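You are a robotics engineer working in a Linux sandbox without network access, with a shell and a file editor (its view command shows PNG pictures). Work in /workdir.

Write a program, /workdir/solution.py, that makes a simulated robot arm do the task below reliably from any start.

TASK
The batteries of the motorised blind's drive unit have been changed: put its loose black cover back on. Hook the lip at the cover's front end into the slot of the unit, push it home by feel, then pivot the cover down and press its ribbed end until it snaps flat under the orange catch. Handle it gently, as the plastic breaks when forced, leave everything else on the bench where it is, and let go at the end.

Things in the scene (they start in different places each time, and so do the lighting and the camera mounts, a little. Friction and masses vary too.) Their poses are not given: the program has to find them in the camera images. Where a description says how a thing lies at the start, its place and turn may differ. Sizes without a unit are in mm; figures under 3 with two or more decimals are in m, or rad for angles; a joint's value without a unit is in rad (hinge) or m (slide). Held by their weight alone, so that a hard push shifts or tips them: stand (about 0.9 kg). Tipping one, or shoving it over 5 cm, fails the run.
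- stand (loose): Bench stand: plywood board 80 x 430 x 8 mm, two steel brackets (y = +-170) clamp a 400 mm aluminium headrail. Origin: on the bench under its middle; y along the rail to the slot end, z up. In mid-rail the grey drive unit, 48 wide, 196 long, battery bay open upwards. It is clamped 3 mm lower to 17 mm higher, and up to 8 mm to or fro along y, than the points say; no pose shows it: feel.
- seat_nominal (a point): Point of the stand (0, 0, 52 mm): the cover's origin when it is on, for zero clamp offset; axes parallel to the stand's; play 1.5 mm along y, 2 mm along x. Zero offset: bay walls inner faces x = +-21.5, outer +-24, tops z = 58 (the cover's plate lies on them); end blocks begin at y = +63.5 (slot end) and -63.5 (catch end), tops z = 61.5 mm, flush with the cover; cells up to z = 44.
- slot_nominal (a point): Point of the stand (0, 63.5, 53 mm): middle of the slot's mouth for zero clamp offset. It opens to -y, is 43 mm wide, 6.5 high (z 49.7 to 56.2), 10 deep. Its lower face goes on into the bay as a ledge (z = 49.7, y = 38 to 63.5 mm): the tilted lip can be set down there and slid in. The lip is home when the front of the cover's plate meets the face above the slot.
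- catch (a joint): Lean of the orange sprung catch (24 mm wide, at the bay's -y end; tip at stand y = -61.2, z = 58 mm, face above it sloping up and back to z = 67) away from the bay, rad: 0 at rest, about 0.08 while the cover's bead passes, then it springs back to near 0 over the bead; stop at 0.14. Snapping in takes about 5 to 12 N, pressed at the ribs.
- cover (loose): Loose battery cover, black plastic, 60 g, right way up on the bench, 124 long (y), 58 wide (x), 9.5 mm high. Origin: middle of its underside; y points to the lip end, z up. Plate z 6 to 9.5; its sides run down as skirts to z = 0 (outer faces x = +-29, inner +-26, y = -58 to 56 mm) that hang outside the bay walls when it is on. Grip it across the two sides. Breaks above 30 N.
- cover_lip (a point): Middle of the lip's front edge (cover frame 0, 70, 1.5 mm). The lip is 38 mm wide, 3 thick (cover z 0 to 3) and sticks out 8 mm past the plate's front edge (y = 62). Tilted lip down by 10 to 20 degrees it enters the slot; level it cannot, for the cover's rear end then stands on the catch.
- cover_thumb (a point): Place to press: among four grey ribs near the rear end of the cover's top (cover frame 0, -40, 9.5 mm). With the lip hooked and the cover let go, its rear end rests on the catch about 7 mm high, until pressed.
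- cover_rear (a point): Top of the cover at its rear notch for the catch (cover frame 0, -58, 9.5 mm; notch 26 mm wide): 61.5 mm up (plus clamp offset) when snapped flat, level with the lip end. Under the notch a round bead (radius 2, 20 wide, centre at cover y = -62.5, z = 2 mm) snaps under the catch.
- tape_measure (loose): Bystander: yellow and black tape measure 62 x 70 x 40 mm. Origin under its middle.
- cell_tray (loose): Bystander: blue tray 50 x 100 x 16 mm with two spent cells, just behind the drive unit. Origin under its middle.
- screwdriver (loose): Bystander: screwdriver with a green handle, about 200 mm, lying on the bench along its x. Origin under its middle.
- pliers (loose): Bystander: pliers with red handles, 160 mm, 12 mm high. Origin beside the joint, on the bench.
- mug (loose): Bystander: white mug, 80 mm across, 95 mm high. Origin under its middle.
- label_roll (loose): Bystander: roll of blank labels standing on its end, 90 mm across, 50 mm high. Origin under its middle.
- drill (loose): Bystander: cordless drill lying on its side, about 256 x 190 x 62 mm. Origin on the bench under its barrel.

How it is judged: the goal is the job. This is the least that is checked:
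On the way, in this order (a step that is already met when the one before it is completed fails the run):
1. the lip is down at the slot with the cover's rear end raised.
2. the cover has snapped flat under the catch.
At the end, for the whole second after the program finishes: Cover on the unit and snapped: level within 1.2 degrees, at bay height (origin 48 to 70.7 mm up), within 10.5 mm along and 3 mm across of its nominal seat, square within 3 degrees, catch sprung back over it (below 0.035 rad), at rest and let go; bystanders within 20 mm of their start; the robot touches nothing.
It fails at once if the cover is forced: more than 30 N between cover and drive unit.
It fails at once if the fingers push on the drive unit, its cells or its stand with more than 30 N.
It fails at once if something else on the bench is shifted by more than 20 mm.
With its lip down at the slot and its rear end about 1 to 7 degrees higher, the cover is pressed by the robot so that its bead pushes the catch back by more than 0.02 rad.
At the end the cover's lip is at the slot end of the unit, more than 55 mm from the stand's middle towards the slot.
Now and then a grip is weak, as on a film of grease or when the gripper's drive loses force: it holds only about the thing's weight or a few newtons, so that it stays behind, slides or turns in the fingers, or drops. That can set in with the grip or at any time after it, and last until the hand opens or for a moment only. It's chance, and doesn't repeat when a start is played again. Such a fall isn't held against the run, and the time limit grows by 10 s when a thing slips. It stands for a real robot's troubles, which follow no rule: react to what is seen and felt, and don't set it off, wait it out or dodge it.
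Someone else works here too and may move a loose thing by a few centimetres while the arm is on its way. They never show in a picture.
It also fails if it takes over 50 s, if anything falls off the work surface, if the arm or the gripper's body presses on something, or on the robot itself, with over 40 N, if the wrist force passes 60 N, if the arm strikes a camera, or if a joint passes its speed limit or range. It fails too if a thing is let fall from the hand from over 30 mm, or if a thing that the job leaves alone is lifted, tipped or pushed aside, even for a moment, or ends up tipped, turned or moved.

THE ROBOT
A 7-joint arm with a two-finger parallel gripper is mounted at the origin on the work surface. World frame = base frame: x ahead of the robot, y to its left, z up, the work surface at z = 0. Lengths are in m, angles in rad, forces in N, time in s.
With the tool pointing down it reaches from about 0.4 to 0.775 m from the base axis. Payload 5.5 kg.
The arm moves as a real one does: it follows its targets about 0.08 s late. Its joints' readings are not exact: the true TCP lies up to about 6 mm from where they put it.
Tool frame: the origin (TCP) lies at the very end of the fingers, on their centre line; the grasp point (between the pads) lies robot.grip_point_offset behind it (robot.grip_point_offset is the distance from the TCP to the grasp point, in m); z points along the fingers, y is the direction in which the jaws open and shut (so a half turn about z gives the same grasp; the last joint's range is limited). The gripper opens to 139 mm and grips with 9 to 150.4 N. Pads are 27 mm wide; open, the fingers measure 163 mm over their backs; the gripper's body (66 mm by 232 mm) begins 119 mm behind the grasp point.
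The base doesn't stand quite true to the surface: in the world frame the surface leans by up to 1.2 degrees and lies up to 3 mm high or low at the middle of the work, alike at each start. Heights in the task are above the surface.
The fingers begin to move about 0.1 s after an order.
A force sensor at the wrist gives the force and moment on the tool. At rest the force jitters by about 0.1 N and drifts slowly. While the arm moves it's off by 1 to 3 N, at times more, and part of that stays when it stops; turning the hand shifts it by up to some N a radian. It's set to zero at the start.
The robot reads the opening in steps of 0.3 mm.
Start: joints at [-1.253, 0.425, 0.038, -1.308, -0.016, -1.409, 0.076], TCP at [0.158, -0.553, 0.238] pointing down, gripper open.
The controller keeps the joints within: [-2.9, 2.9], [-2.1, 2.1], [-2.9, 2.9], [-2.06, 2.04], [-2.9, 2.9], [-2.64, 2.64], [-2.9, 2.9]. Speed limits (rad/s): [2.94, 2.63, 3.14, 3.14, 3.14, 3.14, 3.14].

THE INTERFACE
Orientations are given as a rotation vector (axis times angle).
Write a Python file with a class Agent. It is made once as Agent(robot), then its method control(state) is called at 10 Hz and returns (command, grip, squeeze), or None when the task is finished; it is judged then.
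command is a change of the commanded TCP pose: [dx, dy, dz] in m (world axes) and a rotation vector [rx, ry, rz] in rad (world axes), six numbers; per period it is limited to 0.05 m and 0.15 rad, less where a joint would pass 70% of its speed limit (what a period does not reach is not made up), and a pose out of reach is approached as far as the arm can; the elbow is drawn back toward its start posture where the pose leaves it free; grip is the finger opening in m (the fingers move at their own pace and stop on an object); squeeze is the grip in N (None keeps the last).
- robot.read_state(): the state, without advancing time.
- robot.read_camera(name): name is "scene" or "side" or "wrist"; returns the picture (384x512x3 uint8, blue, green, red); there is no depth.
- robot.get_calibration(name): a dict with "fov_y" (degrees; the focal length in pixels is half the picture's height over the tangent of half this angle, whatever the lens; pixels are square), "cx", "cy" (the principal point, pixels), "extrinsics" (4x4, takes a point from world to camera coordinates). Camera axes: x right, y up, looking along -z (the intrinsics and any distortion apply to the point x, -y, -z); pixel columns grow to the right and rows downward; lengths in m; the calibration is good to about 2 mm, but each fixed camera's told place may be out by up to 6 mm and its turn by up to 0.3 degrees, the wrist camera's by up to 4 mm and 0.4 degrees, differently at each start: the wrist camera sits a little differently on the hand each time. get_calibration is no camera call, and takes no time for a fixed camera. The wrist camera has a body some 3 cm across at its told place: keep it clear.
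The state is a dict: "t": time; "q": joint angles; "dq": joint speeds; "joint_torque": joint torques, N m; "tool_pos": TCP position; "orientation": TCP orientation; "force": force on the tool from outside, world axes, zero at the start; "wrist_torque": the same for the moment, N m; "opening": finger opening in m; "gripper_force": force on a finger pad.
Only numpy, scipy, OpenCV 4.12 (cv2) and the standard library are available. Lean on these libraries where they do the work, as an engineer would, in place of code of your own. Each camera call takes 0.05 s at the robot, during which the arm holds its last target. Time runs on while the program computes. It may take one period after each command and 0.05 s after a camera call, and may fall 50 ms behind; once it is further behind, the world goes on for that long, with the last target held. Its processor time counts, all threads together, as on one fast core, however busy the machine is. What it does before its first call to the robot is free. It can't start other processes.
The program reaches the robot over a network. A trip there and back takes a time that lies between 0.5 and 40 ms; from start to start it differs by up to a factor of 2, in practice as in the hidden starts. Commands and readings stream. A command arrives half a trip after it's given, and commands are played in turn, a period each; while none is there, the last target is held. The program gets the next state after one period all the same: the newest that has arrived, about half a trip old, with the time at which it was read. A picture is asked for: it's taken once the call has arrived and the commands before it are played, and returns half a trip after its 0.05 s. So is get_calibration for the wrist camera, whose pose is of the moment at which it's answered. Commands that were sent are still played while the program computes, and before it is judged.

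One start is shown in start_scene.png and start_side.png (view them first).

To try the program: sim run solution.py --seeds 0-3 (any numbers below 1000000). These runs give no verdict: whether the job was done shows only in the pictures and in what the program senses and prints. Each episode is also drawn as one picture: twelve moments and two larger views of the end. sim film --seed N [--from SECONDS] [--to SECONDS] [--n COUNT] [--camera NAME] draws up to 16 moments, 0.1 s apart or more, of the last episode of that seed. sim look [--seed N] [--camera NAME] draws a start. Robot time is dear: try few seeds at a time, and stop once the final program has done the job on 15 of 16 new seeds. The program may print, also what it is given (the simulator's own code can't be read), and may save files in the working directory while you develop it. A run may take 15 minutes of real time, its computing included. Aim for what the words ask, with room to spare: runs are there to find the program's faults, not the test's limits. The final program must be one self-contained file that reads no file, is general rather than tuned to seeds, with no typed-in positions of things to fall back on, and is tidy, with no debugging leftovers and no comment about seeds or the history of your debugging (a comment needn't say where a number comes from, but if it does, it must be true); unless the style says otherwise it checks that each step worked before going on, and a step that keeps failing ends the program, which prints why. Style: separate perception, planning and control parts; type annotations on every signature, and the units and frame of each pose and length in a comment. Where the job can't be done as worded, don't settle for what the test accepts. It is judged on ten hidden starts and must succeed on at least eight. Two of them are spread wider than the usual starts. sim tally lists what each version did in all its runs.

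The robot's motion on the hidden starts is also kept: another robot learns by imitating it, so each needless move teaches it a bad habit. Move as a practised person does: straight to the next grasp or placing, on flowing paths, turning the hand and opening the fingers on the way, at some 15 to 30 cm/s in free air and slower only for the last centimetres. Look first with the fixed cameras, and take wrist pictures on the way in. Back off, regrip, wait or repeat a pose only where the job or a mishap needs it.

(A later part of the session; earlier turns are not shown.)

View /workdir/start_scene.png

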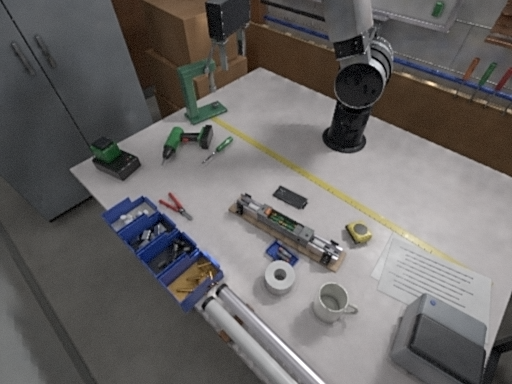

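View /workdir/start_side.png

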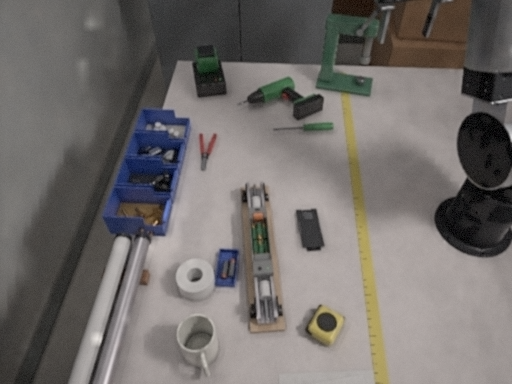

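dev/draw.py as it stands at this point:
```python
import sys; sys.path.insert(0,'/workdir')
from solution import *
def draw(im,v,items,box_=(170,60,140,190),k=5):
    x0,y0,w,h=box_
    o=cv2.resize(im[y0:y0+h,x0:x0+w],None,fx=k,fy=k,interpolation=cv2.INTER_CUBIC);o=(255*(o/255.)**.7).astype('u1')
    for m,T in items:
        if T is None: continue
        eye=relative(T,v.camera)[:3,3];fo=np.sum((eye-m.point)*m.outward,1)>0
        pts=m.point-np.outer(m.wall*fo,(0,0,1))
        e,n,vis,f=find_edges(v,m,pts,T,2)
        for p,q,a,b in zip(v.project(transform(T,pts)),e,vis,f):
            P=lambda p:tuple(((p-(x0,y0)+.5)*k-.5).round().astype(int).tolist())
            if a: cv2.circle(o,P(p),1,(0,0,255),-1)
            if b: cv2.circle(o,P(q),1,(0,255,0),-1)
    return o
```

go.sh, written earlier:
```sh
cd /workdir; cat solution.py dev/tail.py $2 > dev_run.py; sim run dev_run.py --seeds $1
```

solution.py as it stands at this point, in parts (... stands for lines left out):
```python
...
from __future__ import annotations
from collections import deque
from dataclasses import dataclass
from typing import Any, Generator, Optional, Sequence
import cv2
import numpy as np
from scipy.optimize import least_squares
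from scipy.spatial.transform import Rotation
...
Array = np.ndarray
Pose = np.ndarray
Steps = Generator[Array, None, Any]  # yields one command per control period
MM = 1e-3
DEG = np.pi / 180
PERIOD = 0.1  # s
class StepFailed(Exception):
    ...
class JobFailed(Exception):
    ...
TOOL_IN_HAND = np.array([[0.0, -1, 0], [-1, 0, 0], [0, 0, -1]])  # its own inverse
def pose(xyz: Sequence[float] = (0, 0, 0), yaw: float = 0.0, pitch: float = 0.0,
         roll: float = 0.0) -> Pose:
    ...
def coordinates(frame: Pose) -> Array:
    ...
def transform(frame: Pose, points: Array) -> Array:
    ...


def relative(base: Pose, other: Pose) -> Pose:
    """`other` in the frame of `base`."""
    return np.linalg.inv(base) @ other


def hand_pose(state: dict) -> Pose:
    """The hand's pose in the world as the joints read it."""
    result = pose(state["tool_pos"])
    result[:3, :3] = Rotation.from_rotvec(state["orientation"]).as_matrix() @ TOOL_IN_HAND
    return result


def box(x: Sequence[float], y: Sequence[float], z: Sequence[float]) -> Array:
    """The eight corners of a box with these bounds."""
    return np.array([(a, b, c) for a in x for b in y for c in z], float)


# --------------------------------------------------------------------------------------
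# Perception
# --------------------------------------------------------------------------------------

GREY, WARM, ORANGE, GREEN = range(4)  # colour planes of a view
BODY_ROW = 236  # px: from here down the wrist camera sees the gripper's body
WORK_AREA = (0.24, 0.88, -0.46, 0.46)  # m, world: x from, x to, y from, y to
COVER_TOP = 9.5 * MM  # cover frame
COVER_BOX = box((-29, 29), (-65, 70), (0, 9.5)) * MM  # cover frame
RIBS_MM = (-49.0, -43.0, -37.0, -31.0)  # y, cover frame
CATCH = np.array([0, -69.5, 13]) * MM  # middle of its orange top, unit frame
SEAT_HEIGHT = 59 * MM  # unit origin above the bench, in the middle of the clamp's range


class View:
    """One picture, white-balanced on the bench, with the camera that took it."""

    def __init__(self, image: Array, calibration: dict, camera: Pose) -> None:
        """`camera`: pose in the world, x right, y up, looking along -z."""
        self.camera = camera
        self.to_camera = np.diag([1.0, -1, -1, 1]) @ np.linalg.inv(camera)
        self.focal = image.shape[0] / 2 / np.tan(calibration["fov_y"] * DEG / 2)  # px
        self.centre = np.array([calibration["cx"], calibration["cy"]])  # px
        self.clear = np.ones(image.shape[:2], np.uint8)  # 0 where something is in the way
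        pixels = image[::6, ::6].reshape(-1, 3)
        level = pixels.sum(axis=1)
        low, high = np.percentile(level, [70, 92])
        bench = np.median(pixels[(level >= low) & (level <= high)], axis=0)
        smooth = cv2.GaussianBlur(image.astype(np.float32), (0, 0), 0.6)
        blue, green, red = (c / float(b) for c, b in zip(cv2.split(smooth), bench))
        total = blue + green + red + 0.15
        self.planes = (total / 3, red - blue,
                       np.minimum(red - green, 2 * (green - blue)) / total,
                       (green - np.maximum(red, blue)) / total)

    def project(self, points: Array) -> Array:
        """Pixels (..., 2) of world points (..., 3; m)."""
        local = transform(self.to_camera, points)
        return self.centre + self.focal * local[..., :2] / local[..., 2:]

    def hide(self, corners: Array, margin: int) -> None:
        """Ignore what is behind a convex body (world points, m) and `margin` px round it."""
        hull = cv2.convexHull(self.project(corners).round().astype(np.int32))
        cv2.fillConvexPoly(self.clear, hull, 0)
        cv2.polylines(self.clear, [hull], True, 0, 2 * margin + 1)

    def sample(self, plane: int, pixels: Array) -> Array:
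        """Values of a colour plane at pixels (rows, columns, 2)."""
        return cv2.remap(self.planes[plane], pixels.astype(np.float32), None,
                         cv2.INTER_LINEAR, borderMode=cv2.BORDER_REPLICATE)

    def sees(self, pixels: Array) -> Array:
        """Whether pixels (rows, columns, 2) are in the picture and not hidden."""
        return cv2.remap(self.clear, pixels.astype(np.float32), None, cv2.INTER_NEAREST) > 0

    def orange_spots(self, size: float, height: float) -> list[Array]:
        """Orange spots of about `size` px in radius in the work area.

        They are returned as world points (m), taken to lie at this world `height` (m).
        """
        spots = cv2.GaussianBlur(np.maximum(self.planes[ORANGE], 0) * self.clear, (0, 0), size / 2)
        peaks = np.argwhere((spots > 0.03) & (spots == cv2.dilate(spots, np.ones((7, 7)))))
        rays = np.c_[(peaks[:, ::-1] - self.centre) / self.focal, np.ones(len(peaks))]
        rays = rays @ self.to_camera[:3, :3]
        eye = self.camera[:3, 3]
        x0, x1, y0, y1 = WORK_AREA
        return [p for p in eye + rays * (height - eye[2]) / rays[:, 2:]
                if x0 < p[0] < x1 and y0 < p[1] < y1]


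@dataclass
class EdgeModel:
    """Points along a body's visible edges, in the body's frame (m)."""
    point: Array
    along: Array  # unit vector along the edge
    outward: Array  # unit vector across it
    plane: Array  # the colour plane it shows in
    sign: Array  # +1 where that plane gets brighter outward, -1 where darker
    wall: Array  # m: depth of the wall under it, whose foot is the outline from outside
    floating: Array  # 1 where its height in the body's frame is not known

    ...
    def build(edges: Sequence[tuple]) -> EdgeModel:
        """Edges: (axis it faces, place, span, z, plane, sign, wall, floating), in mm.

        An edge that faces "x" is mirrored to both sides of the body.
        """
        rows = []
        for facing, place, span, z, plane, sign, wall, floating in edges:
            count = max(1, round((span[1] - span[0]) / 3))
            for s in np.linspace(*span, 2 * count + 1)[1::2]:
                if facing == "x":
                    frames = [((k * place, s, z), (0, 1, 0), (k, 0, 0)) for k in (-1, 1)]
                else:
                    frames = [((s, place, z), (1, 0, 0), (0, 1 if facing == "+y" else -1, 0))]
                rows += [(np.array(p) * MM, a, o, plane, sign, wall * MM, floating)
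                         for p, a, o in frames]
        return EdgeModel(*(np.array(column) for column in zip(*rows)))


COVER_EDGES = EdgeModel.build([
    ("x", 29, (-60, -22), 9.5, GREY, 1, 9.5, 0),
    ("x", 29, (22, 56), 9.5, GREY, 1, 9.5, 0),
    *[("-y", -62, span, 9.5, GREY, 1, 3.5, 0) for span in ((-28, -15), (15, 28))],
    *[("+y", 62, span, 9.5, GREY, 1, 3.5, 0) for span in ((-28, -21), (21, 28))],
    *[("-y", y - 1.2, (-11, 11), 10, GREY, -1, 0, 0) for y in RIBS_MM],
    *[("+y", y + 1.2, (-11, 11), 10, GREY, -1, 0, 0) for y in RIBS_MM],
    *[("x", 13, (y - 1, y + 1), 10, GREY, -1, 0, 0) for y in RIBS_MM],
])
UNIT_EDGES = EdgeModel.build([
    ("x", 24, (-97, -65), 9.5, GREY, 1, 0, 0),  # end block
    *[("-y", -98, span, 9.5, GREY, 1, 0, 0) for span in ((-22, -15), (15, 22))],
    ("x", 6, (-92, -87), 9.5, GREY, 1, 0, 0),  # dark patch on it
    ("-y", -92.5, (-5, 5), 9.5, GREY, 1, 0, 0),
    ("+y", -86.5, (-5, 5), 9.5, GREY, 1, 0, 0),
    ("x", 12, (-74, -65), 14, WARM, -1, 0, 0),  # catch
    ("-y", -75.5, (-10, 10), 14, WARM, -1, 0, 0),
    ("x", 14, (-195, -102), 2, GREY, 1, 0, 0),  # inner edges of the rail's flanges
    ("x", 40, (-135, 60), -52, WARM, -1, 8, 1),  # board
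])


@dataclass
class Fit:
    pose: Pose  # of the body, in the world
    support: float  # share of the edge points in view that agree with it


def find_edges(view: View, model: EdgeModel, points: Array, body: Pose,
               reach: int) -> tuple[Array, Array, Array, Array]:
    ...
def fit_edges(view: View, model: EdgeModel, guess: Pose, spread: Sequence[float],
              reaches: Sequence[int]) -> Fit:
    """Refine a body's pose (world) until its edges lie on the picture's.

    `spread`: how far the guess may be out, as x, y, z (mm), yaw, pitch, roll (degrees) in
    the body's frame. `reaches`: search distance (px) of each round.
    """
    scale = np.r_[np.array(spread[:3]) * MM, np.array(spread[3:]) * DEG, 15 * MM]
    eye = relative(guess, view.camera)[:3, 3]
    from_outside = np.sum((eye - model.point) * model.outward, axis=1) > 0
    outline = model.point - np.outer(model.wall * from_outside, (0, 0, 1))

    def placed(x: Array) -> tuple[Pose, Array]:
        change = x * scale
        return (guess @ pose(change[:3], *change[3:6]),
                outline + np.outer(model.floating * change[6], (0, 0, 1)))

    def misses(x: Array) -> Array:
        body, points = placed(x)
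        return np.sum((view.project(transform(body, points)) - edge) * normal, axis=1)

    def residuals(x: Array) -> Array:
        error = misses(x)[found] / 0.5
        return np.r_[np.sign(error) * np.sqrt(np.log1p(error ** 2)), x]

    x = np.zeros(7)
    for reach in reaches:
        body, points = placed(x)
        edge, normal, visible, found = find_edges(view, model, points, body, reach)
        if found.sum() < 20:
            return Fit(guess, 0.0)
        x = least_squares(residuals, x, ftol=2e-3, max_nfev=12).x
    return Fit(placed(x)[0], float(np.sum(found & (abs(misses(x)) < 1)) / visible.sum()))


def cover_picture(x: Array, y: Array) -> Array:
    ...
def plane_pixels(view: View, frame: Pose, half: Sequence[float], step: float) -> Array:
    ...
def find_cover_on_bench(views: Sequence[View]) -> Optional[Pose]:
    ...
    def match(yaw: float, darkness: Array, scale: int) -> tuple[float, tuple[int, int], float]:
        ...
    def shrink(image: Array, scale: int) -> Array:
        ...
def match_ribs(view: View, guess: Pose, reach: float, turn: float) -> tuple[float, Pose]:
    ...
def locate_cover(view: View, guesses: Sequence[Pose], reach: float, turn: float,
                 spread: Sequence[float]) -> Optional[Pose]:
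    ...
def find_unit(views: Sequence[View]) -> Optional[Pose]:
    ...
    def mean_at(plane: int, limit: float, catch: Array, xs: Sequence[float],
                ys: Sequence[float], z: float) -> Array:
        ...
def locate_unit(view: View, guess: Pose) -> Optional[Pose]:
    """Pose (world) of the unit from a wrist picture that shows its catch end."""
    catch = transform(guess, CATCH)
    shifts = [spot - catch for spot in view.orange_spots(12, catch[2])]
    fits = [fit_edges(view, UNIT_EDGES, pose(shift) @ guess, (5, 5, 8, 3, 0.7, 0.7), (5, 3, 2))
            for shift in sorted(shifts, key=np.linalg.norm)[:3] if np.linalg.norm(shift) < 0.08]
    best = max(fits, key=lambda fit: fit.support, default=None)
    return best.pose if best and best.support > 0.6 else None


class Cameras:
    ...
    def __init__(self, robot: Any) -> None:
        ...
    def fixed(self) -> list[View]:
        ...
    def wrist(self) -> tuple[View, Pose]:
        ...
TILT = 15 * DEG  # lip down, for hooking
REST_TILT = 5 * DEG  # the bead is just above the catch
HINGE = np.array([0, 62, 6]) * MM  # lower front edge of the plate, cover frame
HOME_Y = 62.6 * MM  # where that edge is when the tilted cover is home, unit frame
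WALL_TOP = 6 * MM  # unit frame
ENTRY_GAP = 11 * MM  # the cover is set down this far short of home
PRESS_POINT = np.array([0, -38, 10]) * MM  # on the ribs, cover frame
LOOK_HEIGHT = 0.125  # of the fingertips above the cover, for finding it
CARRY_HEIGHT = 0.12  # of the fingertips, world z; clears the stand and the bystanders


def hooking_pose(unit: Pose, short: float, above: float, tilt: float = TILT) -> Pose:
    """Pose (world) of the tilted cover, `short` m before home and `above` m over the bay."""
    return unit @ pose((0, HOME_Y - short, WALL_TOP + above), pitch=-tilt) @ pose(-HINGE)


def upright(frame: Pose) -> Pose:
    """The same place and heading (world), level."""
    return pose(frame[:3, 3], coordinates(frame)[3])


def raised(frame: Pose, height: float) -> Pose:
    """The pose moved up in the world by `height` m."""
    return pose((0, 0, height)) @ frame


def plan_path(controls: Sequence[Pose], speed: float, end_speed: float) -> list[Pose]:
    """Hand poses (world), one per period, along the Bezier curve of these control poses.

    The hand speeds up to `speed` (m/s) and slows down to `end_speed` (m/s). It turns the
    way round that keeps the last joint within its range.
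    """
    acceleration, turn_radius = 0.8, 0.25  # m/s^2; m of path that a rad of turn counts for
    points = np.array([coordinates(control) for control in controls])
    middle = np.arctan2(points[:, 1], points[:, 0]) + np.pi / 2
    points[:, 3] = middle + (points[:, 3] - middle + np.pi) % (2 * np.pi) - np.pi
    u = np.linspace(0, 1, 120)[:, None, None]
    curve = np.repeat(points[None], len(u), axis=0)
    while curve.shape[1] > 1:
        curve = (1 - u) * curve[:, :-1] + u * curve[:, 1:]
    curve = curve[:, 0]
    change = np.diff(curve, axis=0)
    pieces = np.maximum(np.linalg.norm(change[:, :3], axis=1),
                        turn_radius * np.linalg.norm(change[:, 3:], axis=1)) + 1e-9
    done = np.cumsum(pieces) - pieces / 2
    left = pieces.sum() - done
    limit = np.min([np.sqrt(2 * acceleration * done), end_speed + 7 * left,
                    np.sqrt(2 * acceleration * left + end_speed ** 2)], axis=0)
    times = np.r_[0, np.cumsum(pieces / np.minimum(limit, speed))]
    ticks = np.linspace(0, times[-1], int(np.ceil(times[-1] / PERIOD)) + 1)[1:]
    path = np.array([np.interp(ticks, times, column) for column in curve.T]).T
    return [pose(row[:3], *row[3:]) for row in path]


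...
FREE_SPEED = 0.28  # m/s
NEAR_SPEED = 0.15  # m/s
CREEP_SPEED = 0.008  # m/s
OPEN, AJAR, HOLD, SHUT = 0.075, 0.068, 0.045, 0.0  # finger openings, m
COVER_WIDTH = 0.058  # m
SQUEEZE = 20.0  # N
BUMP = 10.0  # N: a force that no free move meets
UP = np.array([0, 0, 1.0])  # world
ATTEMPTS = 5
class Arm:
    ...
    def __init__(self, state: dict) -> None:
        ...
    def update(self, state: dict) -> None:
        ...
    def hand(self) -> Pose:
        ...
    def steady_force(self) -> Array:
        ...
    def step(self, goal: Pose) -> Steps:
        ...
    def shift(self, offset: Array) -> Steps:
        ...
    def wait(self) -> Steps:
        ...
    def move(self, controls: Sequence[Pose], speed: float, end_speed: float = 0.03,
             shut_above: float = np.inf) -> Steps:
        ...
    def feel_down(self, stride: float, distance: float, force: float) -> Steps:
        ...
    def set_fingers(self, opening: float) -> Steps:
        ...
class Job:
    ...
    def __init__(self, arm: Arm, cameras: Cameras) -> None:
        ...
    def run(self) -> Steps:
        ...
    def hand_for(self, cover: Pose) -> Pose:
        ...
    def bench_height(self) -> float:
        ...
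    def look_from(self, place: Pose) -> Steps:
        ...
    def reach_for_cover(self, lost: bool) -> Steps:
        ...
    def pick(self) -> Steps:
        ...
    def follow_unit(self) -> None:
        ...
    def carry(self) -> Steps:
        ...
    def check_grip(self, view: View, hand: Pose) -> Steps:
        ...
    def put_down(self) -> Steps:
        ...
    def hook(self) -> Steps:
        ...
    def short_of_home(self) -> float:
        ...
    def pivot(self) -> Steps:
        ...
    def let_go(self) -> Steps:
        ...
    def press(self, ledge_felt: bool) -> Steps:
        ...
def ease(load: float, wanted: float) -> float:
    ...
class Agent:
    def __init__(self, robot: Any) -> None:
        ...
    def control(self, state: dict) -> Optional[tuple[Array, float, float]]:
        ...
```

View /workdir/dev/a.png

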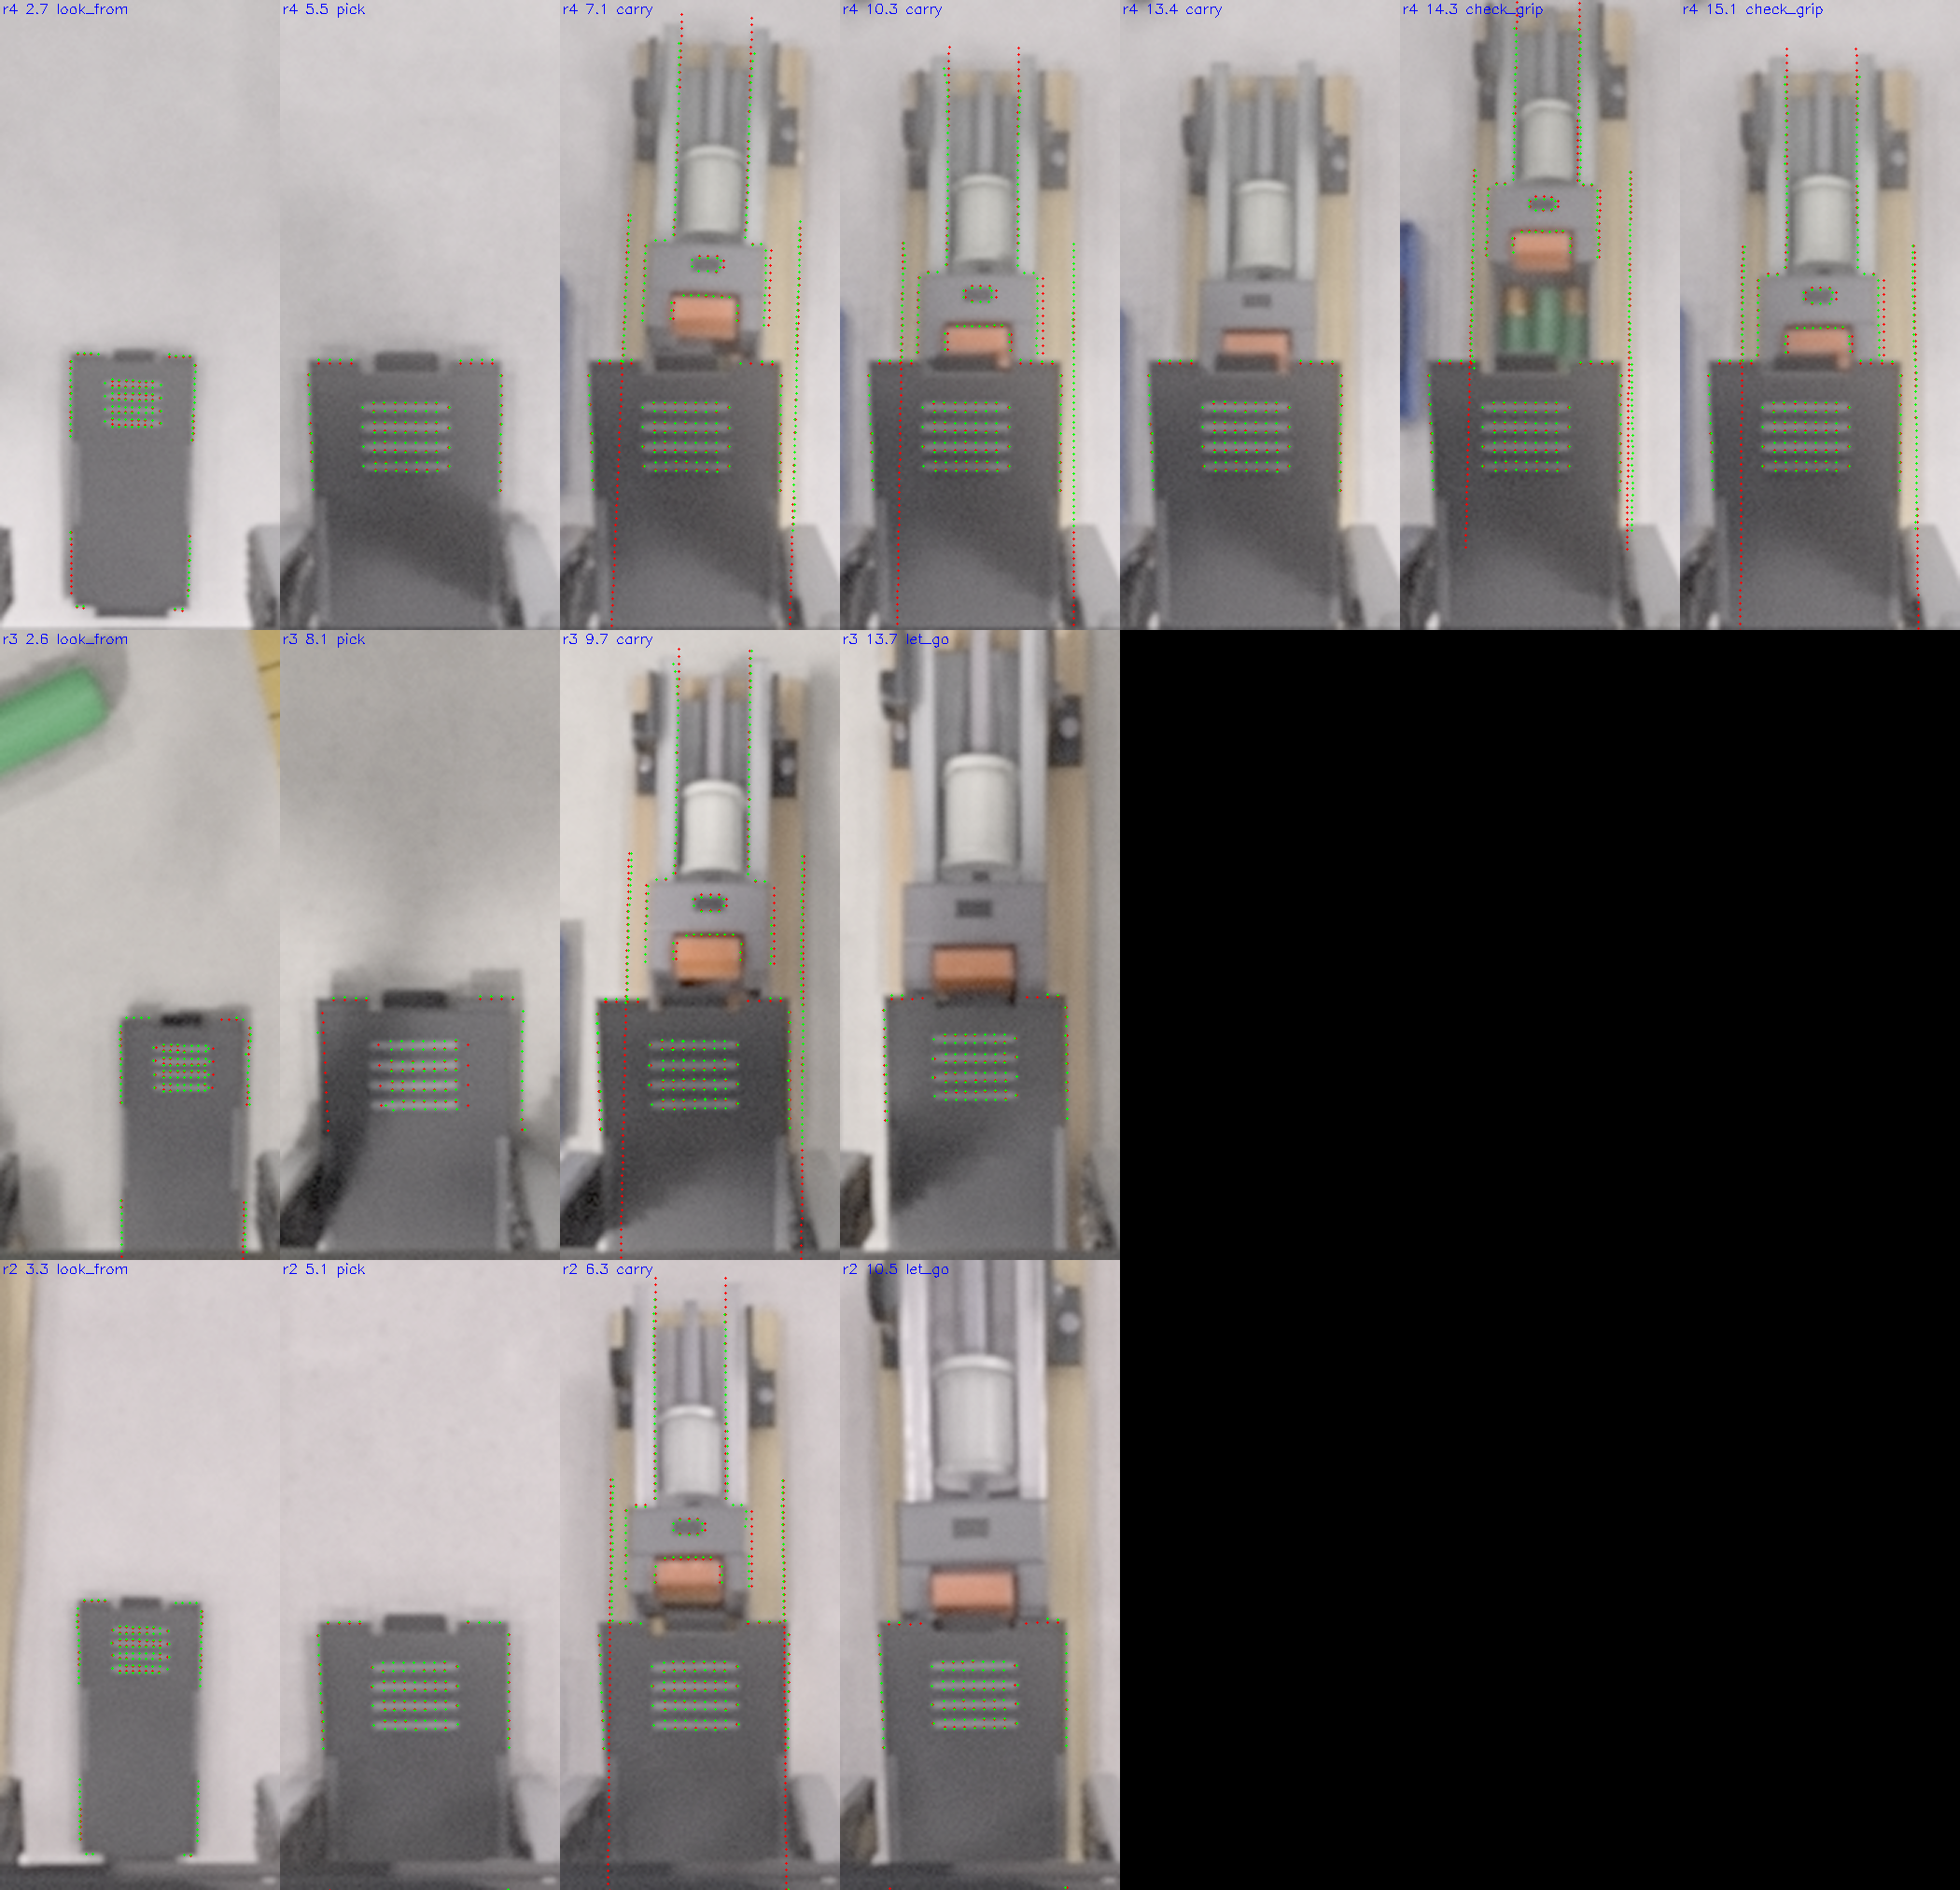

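```bash
cd /workdir; cat > dev/ba.py <<'E'
from draw import *
import pickle,sys
np.set_printoptions(precision=2,suppress=True,linewidth=170)
names='rib0 ribp ribw ribl rear blockw blockr pw p0 p1 cw c0 ri rz ro shw shz'.split()
m0=np.array([-49,6,1.2,13,-62,24,-98,6,-92.5,-86.5,12,-75.5,14.6,-7,22.3,2.5,-22])
def models(m):
    d=dict(zip(names,m));R=[d['rib0']+i*d['ribp'] for i in range(4)]
    C=EdgeModel.build([("x",29,(-60,-22),9.5,GREY,1,9.5,0),*[("-y",d['rear'],s,9.5,GREY,1,3.5,0) for s in((-28,-15),(15,28))],
     *[("-y",y-d['ribw'],(-11,11),10,GREY,-1,0,0) for y in R],*[("+y",y+d['ribw'],(-11,11),10,GREY,-1,0,0) for y in R],*[("x",d['ribl'],(y-1,y+1),10,GREY,-1,0,0) for y in R]])
    U=EdgeModel.build([("x",d['blockw'],(-97,-65),9.5,GREY,1,0,0),*[("-y",d['blockr'],s,9.5,GREY,1,0,0) for s in((-22,-15),(15,22))],
     ("x",d['pw'],(-92,-87),9.5,GREY,1,0,0),("-y",d['p0'],(-5,5),9.5,GREY,1,0,0),("+y",d['p1'],(-5,5),9.5,GREY,1,0,0),
     ("x",d['cw'],(-74,-65),14,WARM,-1,0,0),("-y",d['c0'],(-10,10),14,WARM,-1,0,0),
     ("x",d['ri'],(-190,-104),d['rz'],GREY,1,0,0),("x",d['ro'],(-190,-104),d['rz'],WARM,1,0,0),("x",d['shw'],(-190,-160),d['shz'],GREY,-1,0,0)])
    return C,U
runs=[]
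for r in (0,1,2,3,5):
    L=pickle.load(open(f'dev/r{r}.pkl','rb'))
    P=[p for p in L['pics'] if p['cal']['fov_y']>69]
    lg=L['log'];seat=min(l['st']['tool_pos'][2] for l in lg if l['phase']=='press' and l['st']['opening']<.003)-.0101
    pk=[l for l in lg if l['phase']=='pick'];bench=min(l['st']['tool_pos'][2] for l in pk)
    hz=bench-P[1]['st']['tool_pos'][2]
    p=P[2];v=View(p['im'],p['cal'],p['cam']);v.clear[236:]=0
    hand=hand_pose(p['st']);U=[e[3] for e in L['ev'] if e[1]=='locate_unit'][0];C=[e[3] for e in L['ev'] if e[1]=='locate_cover'][2]
    U=upright(U);U[2,3]=seat
    c=coordinates(relative(hand,C));print(r,'seat',seat*1e3,'hz',hz*1e3,'bench',bench*1e3)
    runs.append(dict(v=v,p=p,hand=hand,U=U,c=c,hz=hz))
def state(x,i):
    R=runs[i];q=x[len(m0)+7*i:][:7]
    C=R['hand']@pose((R['c'][0]+q[0]*MM,R['c'][1]+q[1]*MM,R['hz']),R['c'][3]+q[2]*DEG)
    U=R['U']@pose((q[3]*MM,q[4]*MM,0),q[5]*DEG)
    sh=pose(R['hand'][:3,2]*q[6]*MM)
    return sh@C,sh@U
x=np.r_[m0,np.zeros(7*len(runs))]
for reach in (4,3,2,2):
    M=models(x[:len(m0)]);obs=[]
    for i,R in enumerate(runs):
        obs.append([find_edges(R['v'],m,m.point,T,reach) for m,T in zip(M,state(x,i))])
    def raw(x):
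        M=models(x[:len(m0)])
        return [[np.sum((R['v'].project(transform(T,m.point))-o[0])*o[1],1)*o[3] for m,T,o in zip(M,state(x,i),obs[i])] for i,R in enumerate(runs)]
    def res(x):
        pr=(x[:len(m0)]-m0)/3;pr[[0,6,13,16]]*=50
        return np.r_[np.concatenate([e for r in raw(x) for e in r])/.3,pr,x[len(m0)+6::7]/4]
    x=least_squares(res,x,loss='cauchy').x
print(dict(zip(names,x.round(2))));print(x[len(m0):].reshape(-1,7))
O=[draw(R['p']['im'],R['v'],list(zip(models(x[:len(m0)]),state(x,i))),(195,20,84,200),5) for i,R in enumerate(runs)]
cv2.imwrite('dev/a.png',np.hstack(O))
# rail height from the sideways views
P=pickle.load(open('dev/w0.pkl','rb'))
for i in (1,4,5,6,8):
    p=P[i];v=View(p['im'],p['c'],np.linalg.inv(p['c']['extrinsics']))
    print(i,relative(runs[0]['U'],v.camera)[:3,3]*1e3)
E
python3 dev/ba.py
```

View /workdir/dev/a.png

```text
0 seat 64.22659411354401 hz -1.186319026316409 bench 5.074295732377304
1 seat 62.34221864549546 hz -0.9968832575167828 bench 3.997207879970691
2 seat 61.93026418310777 hz -1.1196498645124446 bench 4.404398097526022
3 seat 58.42136712703648 hz -0.48355628448258464 bench 3.217719398090577
5 seat 72.62805177102423 hz -1.0990715922565686 bench 3.8255368191383603
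{'rib0': np.float64(-49.0), 'ribp': np.float64(6.09), 'ribw': np.float64(1.36), 'ribl': np.float64(13.26), 'rear': np.float64(-62.86), 'blockw': np.float64(24.2), 'blockr': np.float64(-98.0), 'pw': np.float64(5.99), 'p0': np.float64(-91.93), 'p1': np.float64(-86.26), 'cw': np.float64(12.95), 'c0': np.float64(-75.3), 'ri': np.float64(15.22), 'rz': np.float64(-7.03), 'ro': np.float64(23.62), 'shw': np.float64(2.86), 'shz': np.float64(-21.98)}
[[ 0.12 -0.26 -0.08 -0.69 -1.85  0.84 -2.5 ]
 [ 0.11 -0.1  -0.02 -0.15 -1.73  0.37 -2.59]
 [ 0.12  0.03  0.02  0.42 -3.16  0.42 -2.39]
 [ 0.11 -0.71 -0.01  0.88 -2.64  0.14 -7.86]
 [ 0.08 -0.45 -0.02 -0.95 -1.02  0.83 -3.55]]
1 [-158.21  117.34  288.3 ]
4 [-134.74   71.46  297.93]
5 [-85.72 -44.56 287.23]
6 [-25.26 -50.61 287.38]
8 [ -23.84 -107.23  313.05]
```

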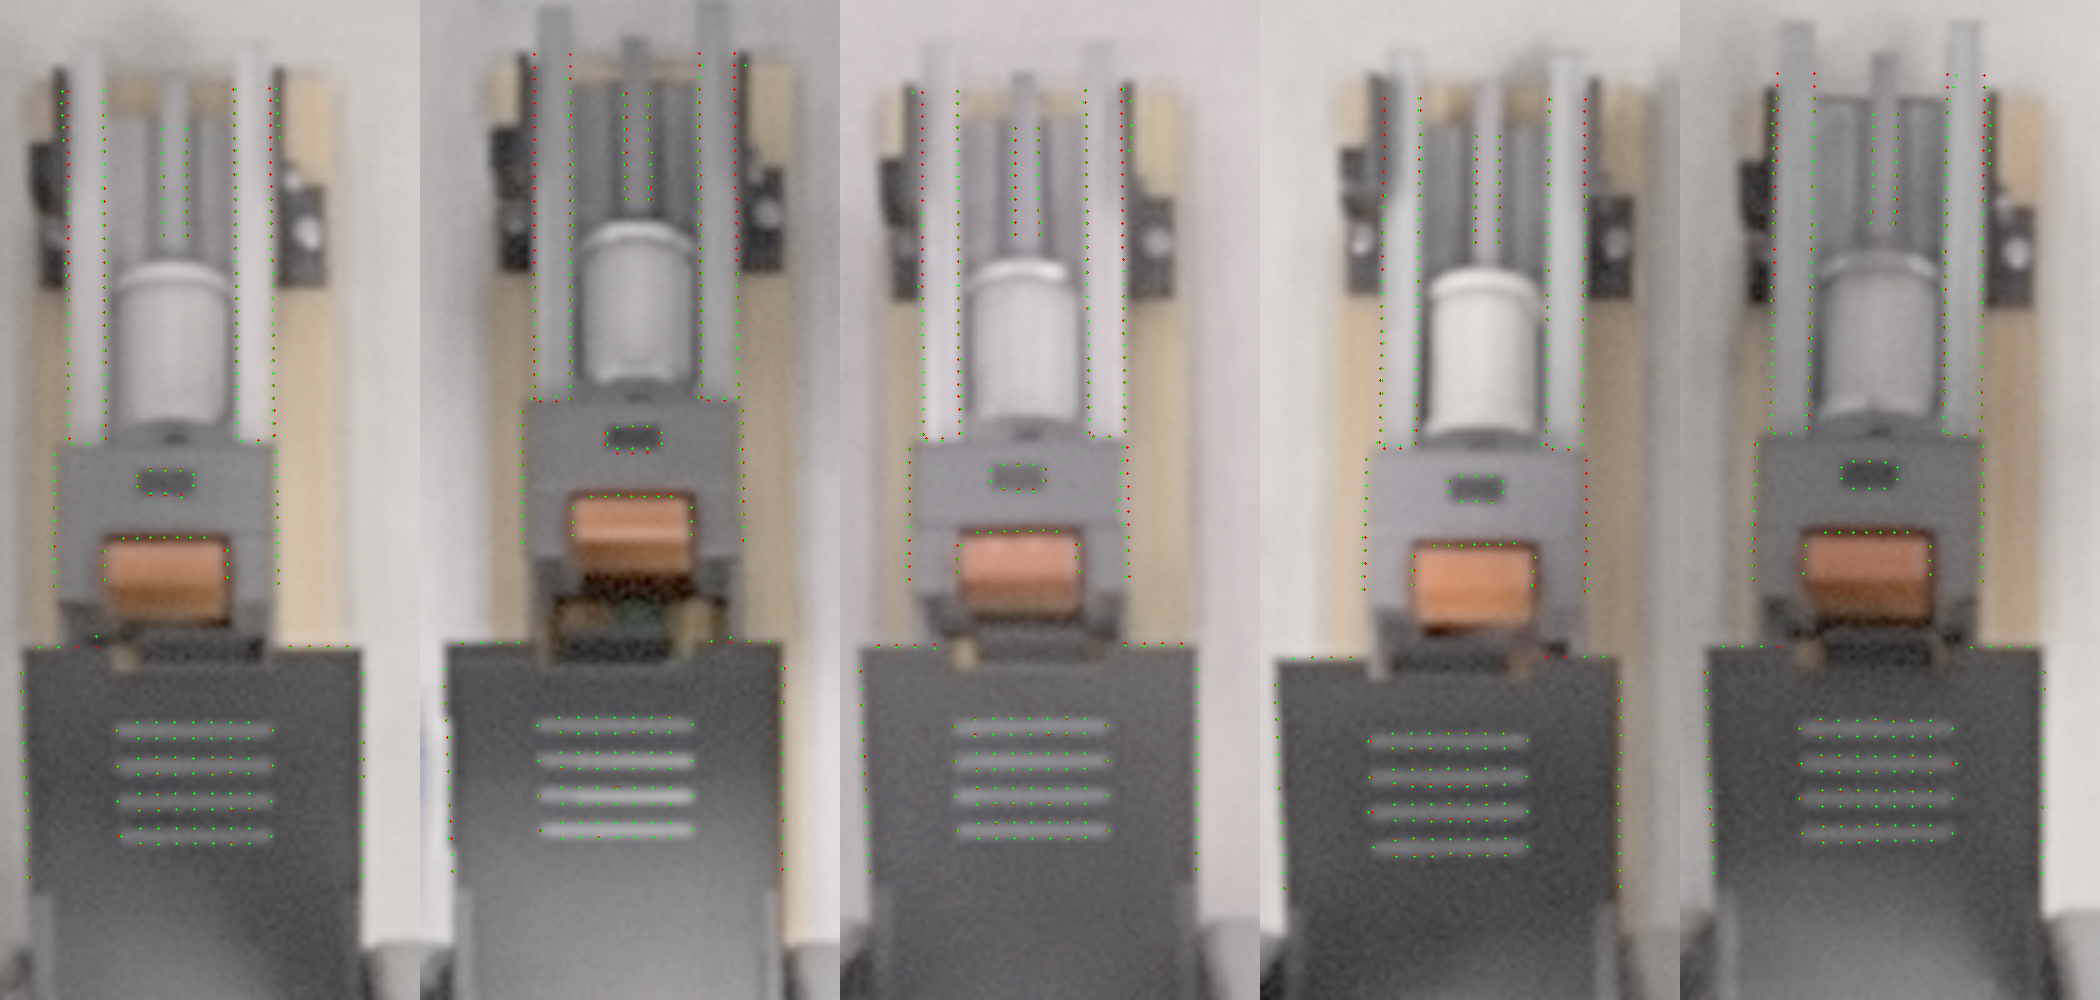

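```bash
cd /workdir; python3 - <<'E'
s=open('solution.py').read()
s=s.replace("RIBS_MM = (-49.0, -43.0, -37.0, -31.0)","RIBS_MM = (-48.0, -42.0, -36.0, -30.0)")
s=s.replace("    floating: Array  # 1 where its height in the body's frame is not known\n","    part: Array  # BODY, RAIL or BOARD\n")
s=s.replace("wall, floating), in mm","wall, part), in mm").replace("wall, floating in edges","wall, part in edges").replace("wall * MM, floating)","wall * MM, part)")
s=s.replace("BODY_ROW = 236","BODY, RAIL, BOARD = range(3)  # parts of an edge model; the last two give only a heading\nBODY_ROW = 236")
a=s.index('COVER_EDGES = ');b=s.index('@dataclass\nclass Fit')
s=s[:a]+'''# Edges as they appear in the pictures, where blur makes bright things a little larger.
RIBS = [edge for y in RIBS_MM for edge in (
    ("-y", y - 1.3, (-11, 11), 10, GREY, -1, 0, BODY),
    ("+y", y + 1.3, (-11, 11), 10, GREY, -1, 0, BODY),
    *[("x", 13.05, (y + dy, y + dy), 10, GREY, -1, 0, BODY) for dy in (-0.4, 0, 0.4)])]
RIB_EDGES = EdgeModel.build(RIBS)
COVER_EDGES = EdgeModel.build([
    *RIBS,
    *[("x", 28.6, span, 9.5, GREY, 1, 9.5, BODY) for span in ((-60, -22), (22, 56))],
    *[("-y", -61.6, span, 9.5, GREY, 1, 3.5, BODY) for span in ((-28, -15), (15, 28))],
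    *[("+y", 61.6, span, 9.5, GREY, 1, 3.5, BODY) for span in ((-28, -21), (21, 28))],
])
UNIT_EDGES = EdgeModel.build([
    ("x", 24, (-97, -65), 9.5, WARM, 1, 0, BODY),  # end block
    *[("-y", -98, span, 9.5, GREY, 1, 0, BODY) for span in ((-21, -15), (15, 21))],
    ("x", 6, (-92, -86), 9.5, GREY, 1, 0, BODY),  # dark patch on it
    ("-y", -92, (-5, 5), 9.5, GREY, 1, 0, BODY),
    ("+y", -86.3, (-5, 5), 9.5, GREY, 1, 0, BODY),
    ("x", 12.7, (-74, -65), 14, WARM, -1, 0, BODY),  # catch
    ("-y", -75.5, (-10, 10), 14, WARM, -1, 0, BODY),
    ("x", 15, (-190, -104), -7, GREY, 1, 0, RAIL),  # its flanges, inside and outside
    ("x", 23.2, (-145, -104), -7, WARM, 1, 0, RAIL),
    ("x", 40, (-135, 60), -52, WARM, -1, 8, BOARD),
])


'''+s[b:]
s=s.replace("np.array(spread[3:]) * DEG, 15 * MM]","np.array(spread[3:]) * DEG,\n                  1 * MM, 2 * MM, 15 * MM]")
s=s.replace('''        return (guess @ pose(change[:3], *change[3:6]),
                outline + np.outer(model.floating * change[6], (0, 0, 1)))''','''        shifts = np.array([(0, 0, 0), (change[6], 0, 0), (change[7], 0, change[8])])  # by part
        return guess @ pose(change[:3], *change[3:6]), outline + shifts[model.part]''').replace("x = np.zeros(7)","x = np.zeros(len(scale))")
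s=s.replace("pose(shift) @ guess, (5, 5, 8, 3, 0.7, 0.7)","pose(shift) @ upright(guess), (5, 5, 8, 3, 0.3, 0.3)")
a=s.index('def upright');b=s.index('def plan_path');blk=s[a:b];s=s[:a]+s[b:]
s=s.replace('def hand_pose(',blk+'def hand_pose(')
open('solution.py','w').write(s)
E
cat > dev/gt.py <<'E'

def _gt(self):
    views=self.cameras.fixed(); self.unit=find_unit(views); find_cover_on_bench(views)
    a=self.arm; a.grip=.139
    T=raised(hooking_pose(self.unit,-.008,.036),0)
    yield from a.move([raised(T,.12),T],FREE_SPEED)
    for _ in range(2): yield from a.wait()
    self.cameras.wrist()
    for T in (self.unit@pose((0,.065,.05)), self.unit@pose((-.07,.065,.05))):
        yield from a.move([T],FREE_SPEED)
        for _ in range(2): yield from a.wait()
        self.cameras.wrist()
Job.run=_gt
E
sh dev/go.sh 0-9 dev/gt.py | grep -E "^seed.*ran|saved|upsets"
```

```text
seed 0: ran (6.67 s, 0.15 s of it while the program computed)
    saved r8
seed 1: ran (6.95 s, 0.14 s of it while the program computed)
    saved r6
seed 2: ran (6.84 s, 0.24 s of it while the program computed)
  peaks (forces smoothed over 0.04 s; joint_speed as a share of its limit): {'wrist_N': 2.99, 'joint_speed': 0.3}; upsets: ['cover was moved 19 mm at 3.3 s']
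    saved r9
seed 3: ran (6.79 s, 0.17 s of it while the program computed)
  peaks (forces smoothed over 0.04 s; joint_speed as a share of its limit): {'wrist_N': 2.73, 'joint_speed': 0.31}; upsets: ['cover was moved 25 mm at 1.6 s']
    saved r7
seed 4: ran (6.77 s, 0.13 s of it while the program computed)
    saved r11
seed 5: ran (7.01 s, 0.19 s of it while the program computed)
    saved r12
seed 6: ran (6.77 s, 0.15 s of it while the program computed)
    saved r10
seed 7: ran (6.86 s, 0.14 s of it while the program computed)
    saved r13
seed 8: ran (6.86 s, 0.16 s of it while the program computed)
    saved r15
seed 9: ran (6.71 s, 0.18 s of it while the program computed)
    saved r14
```

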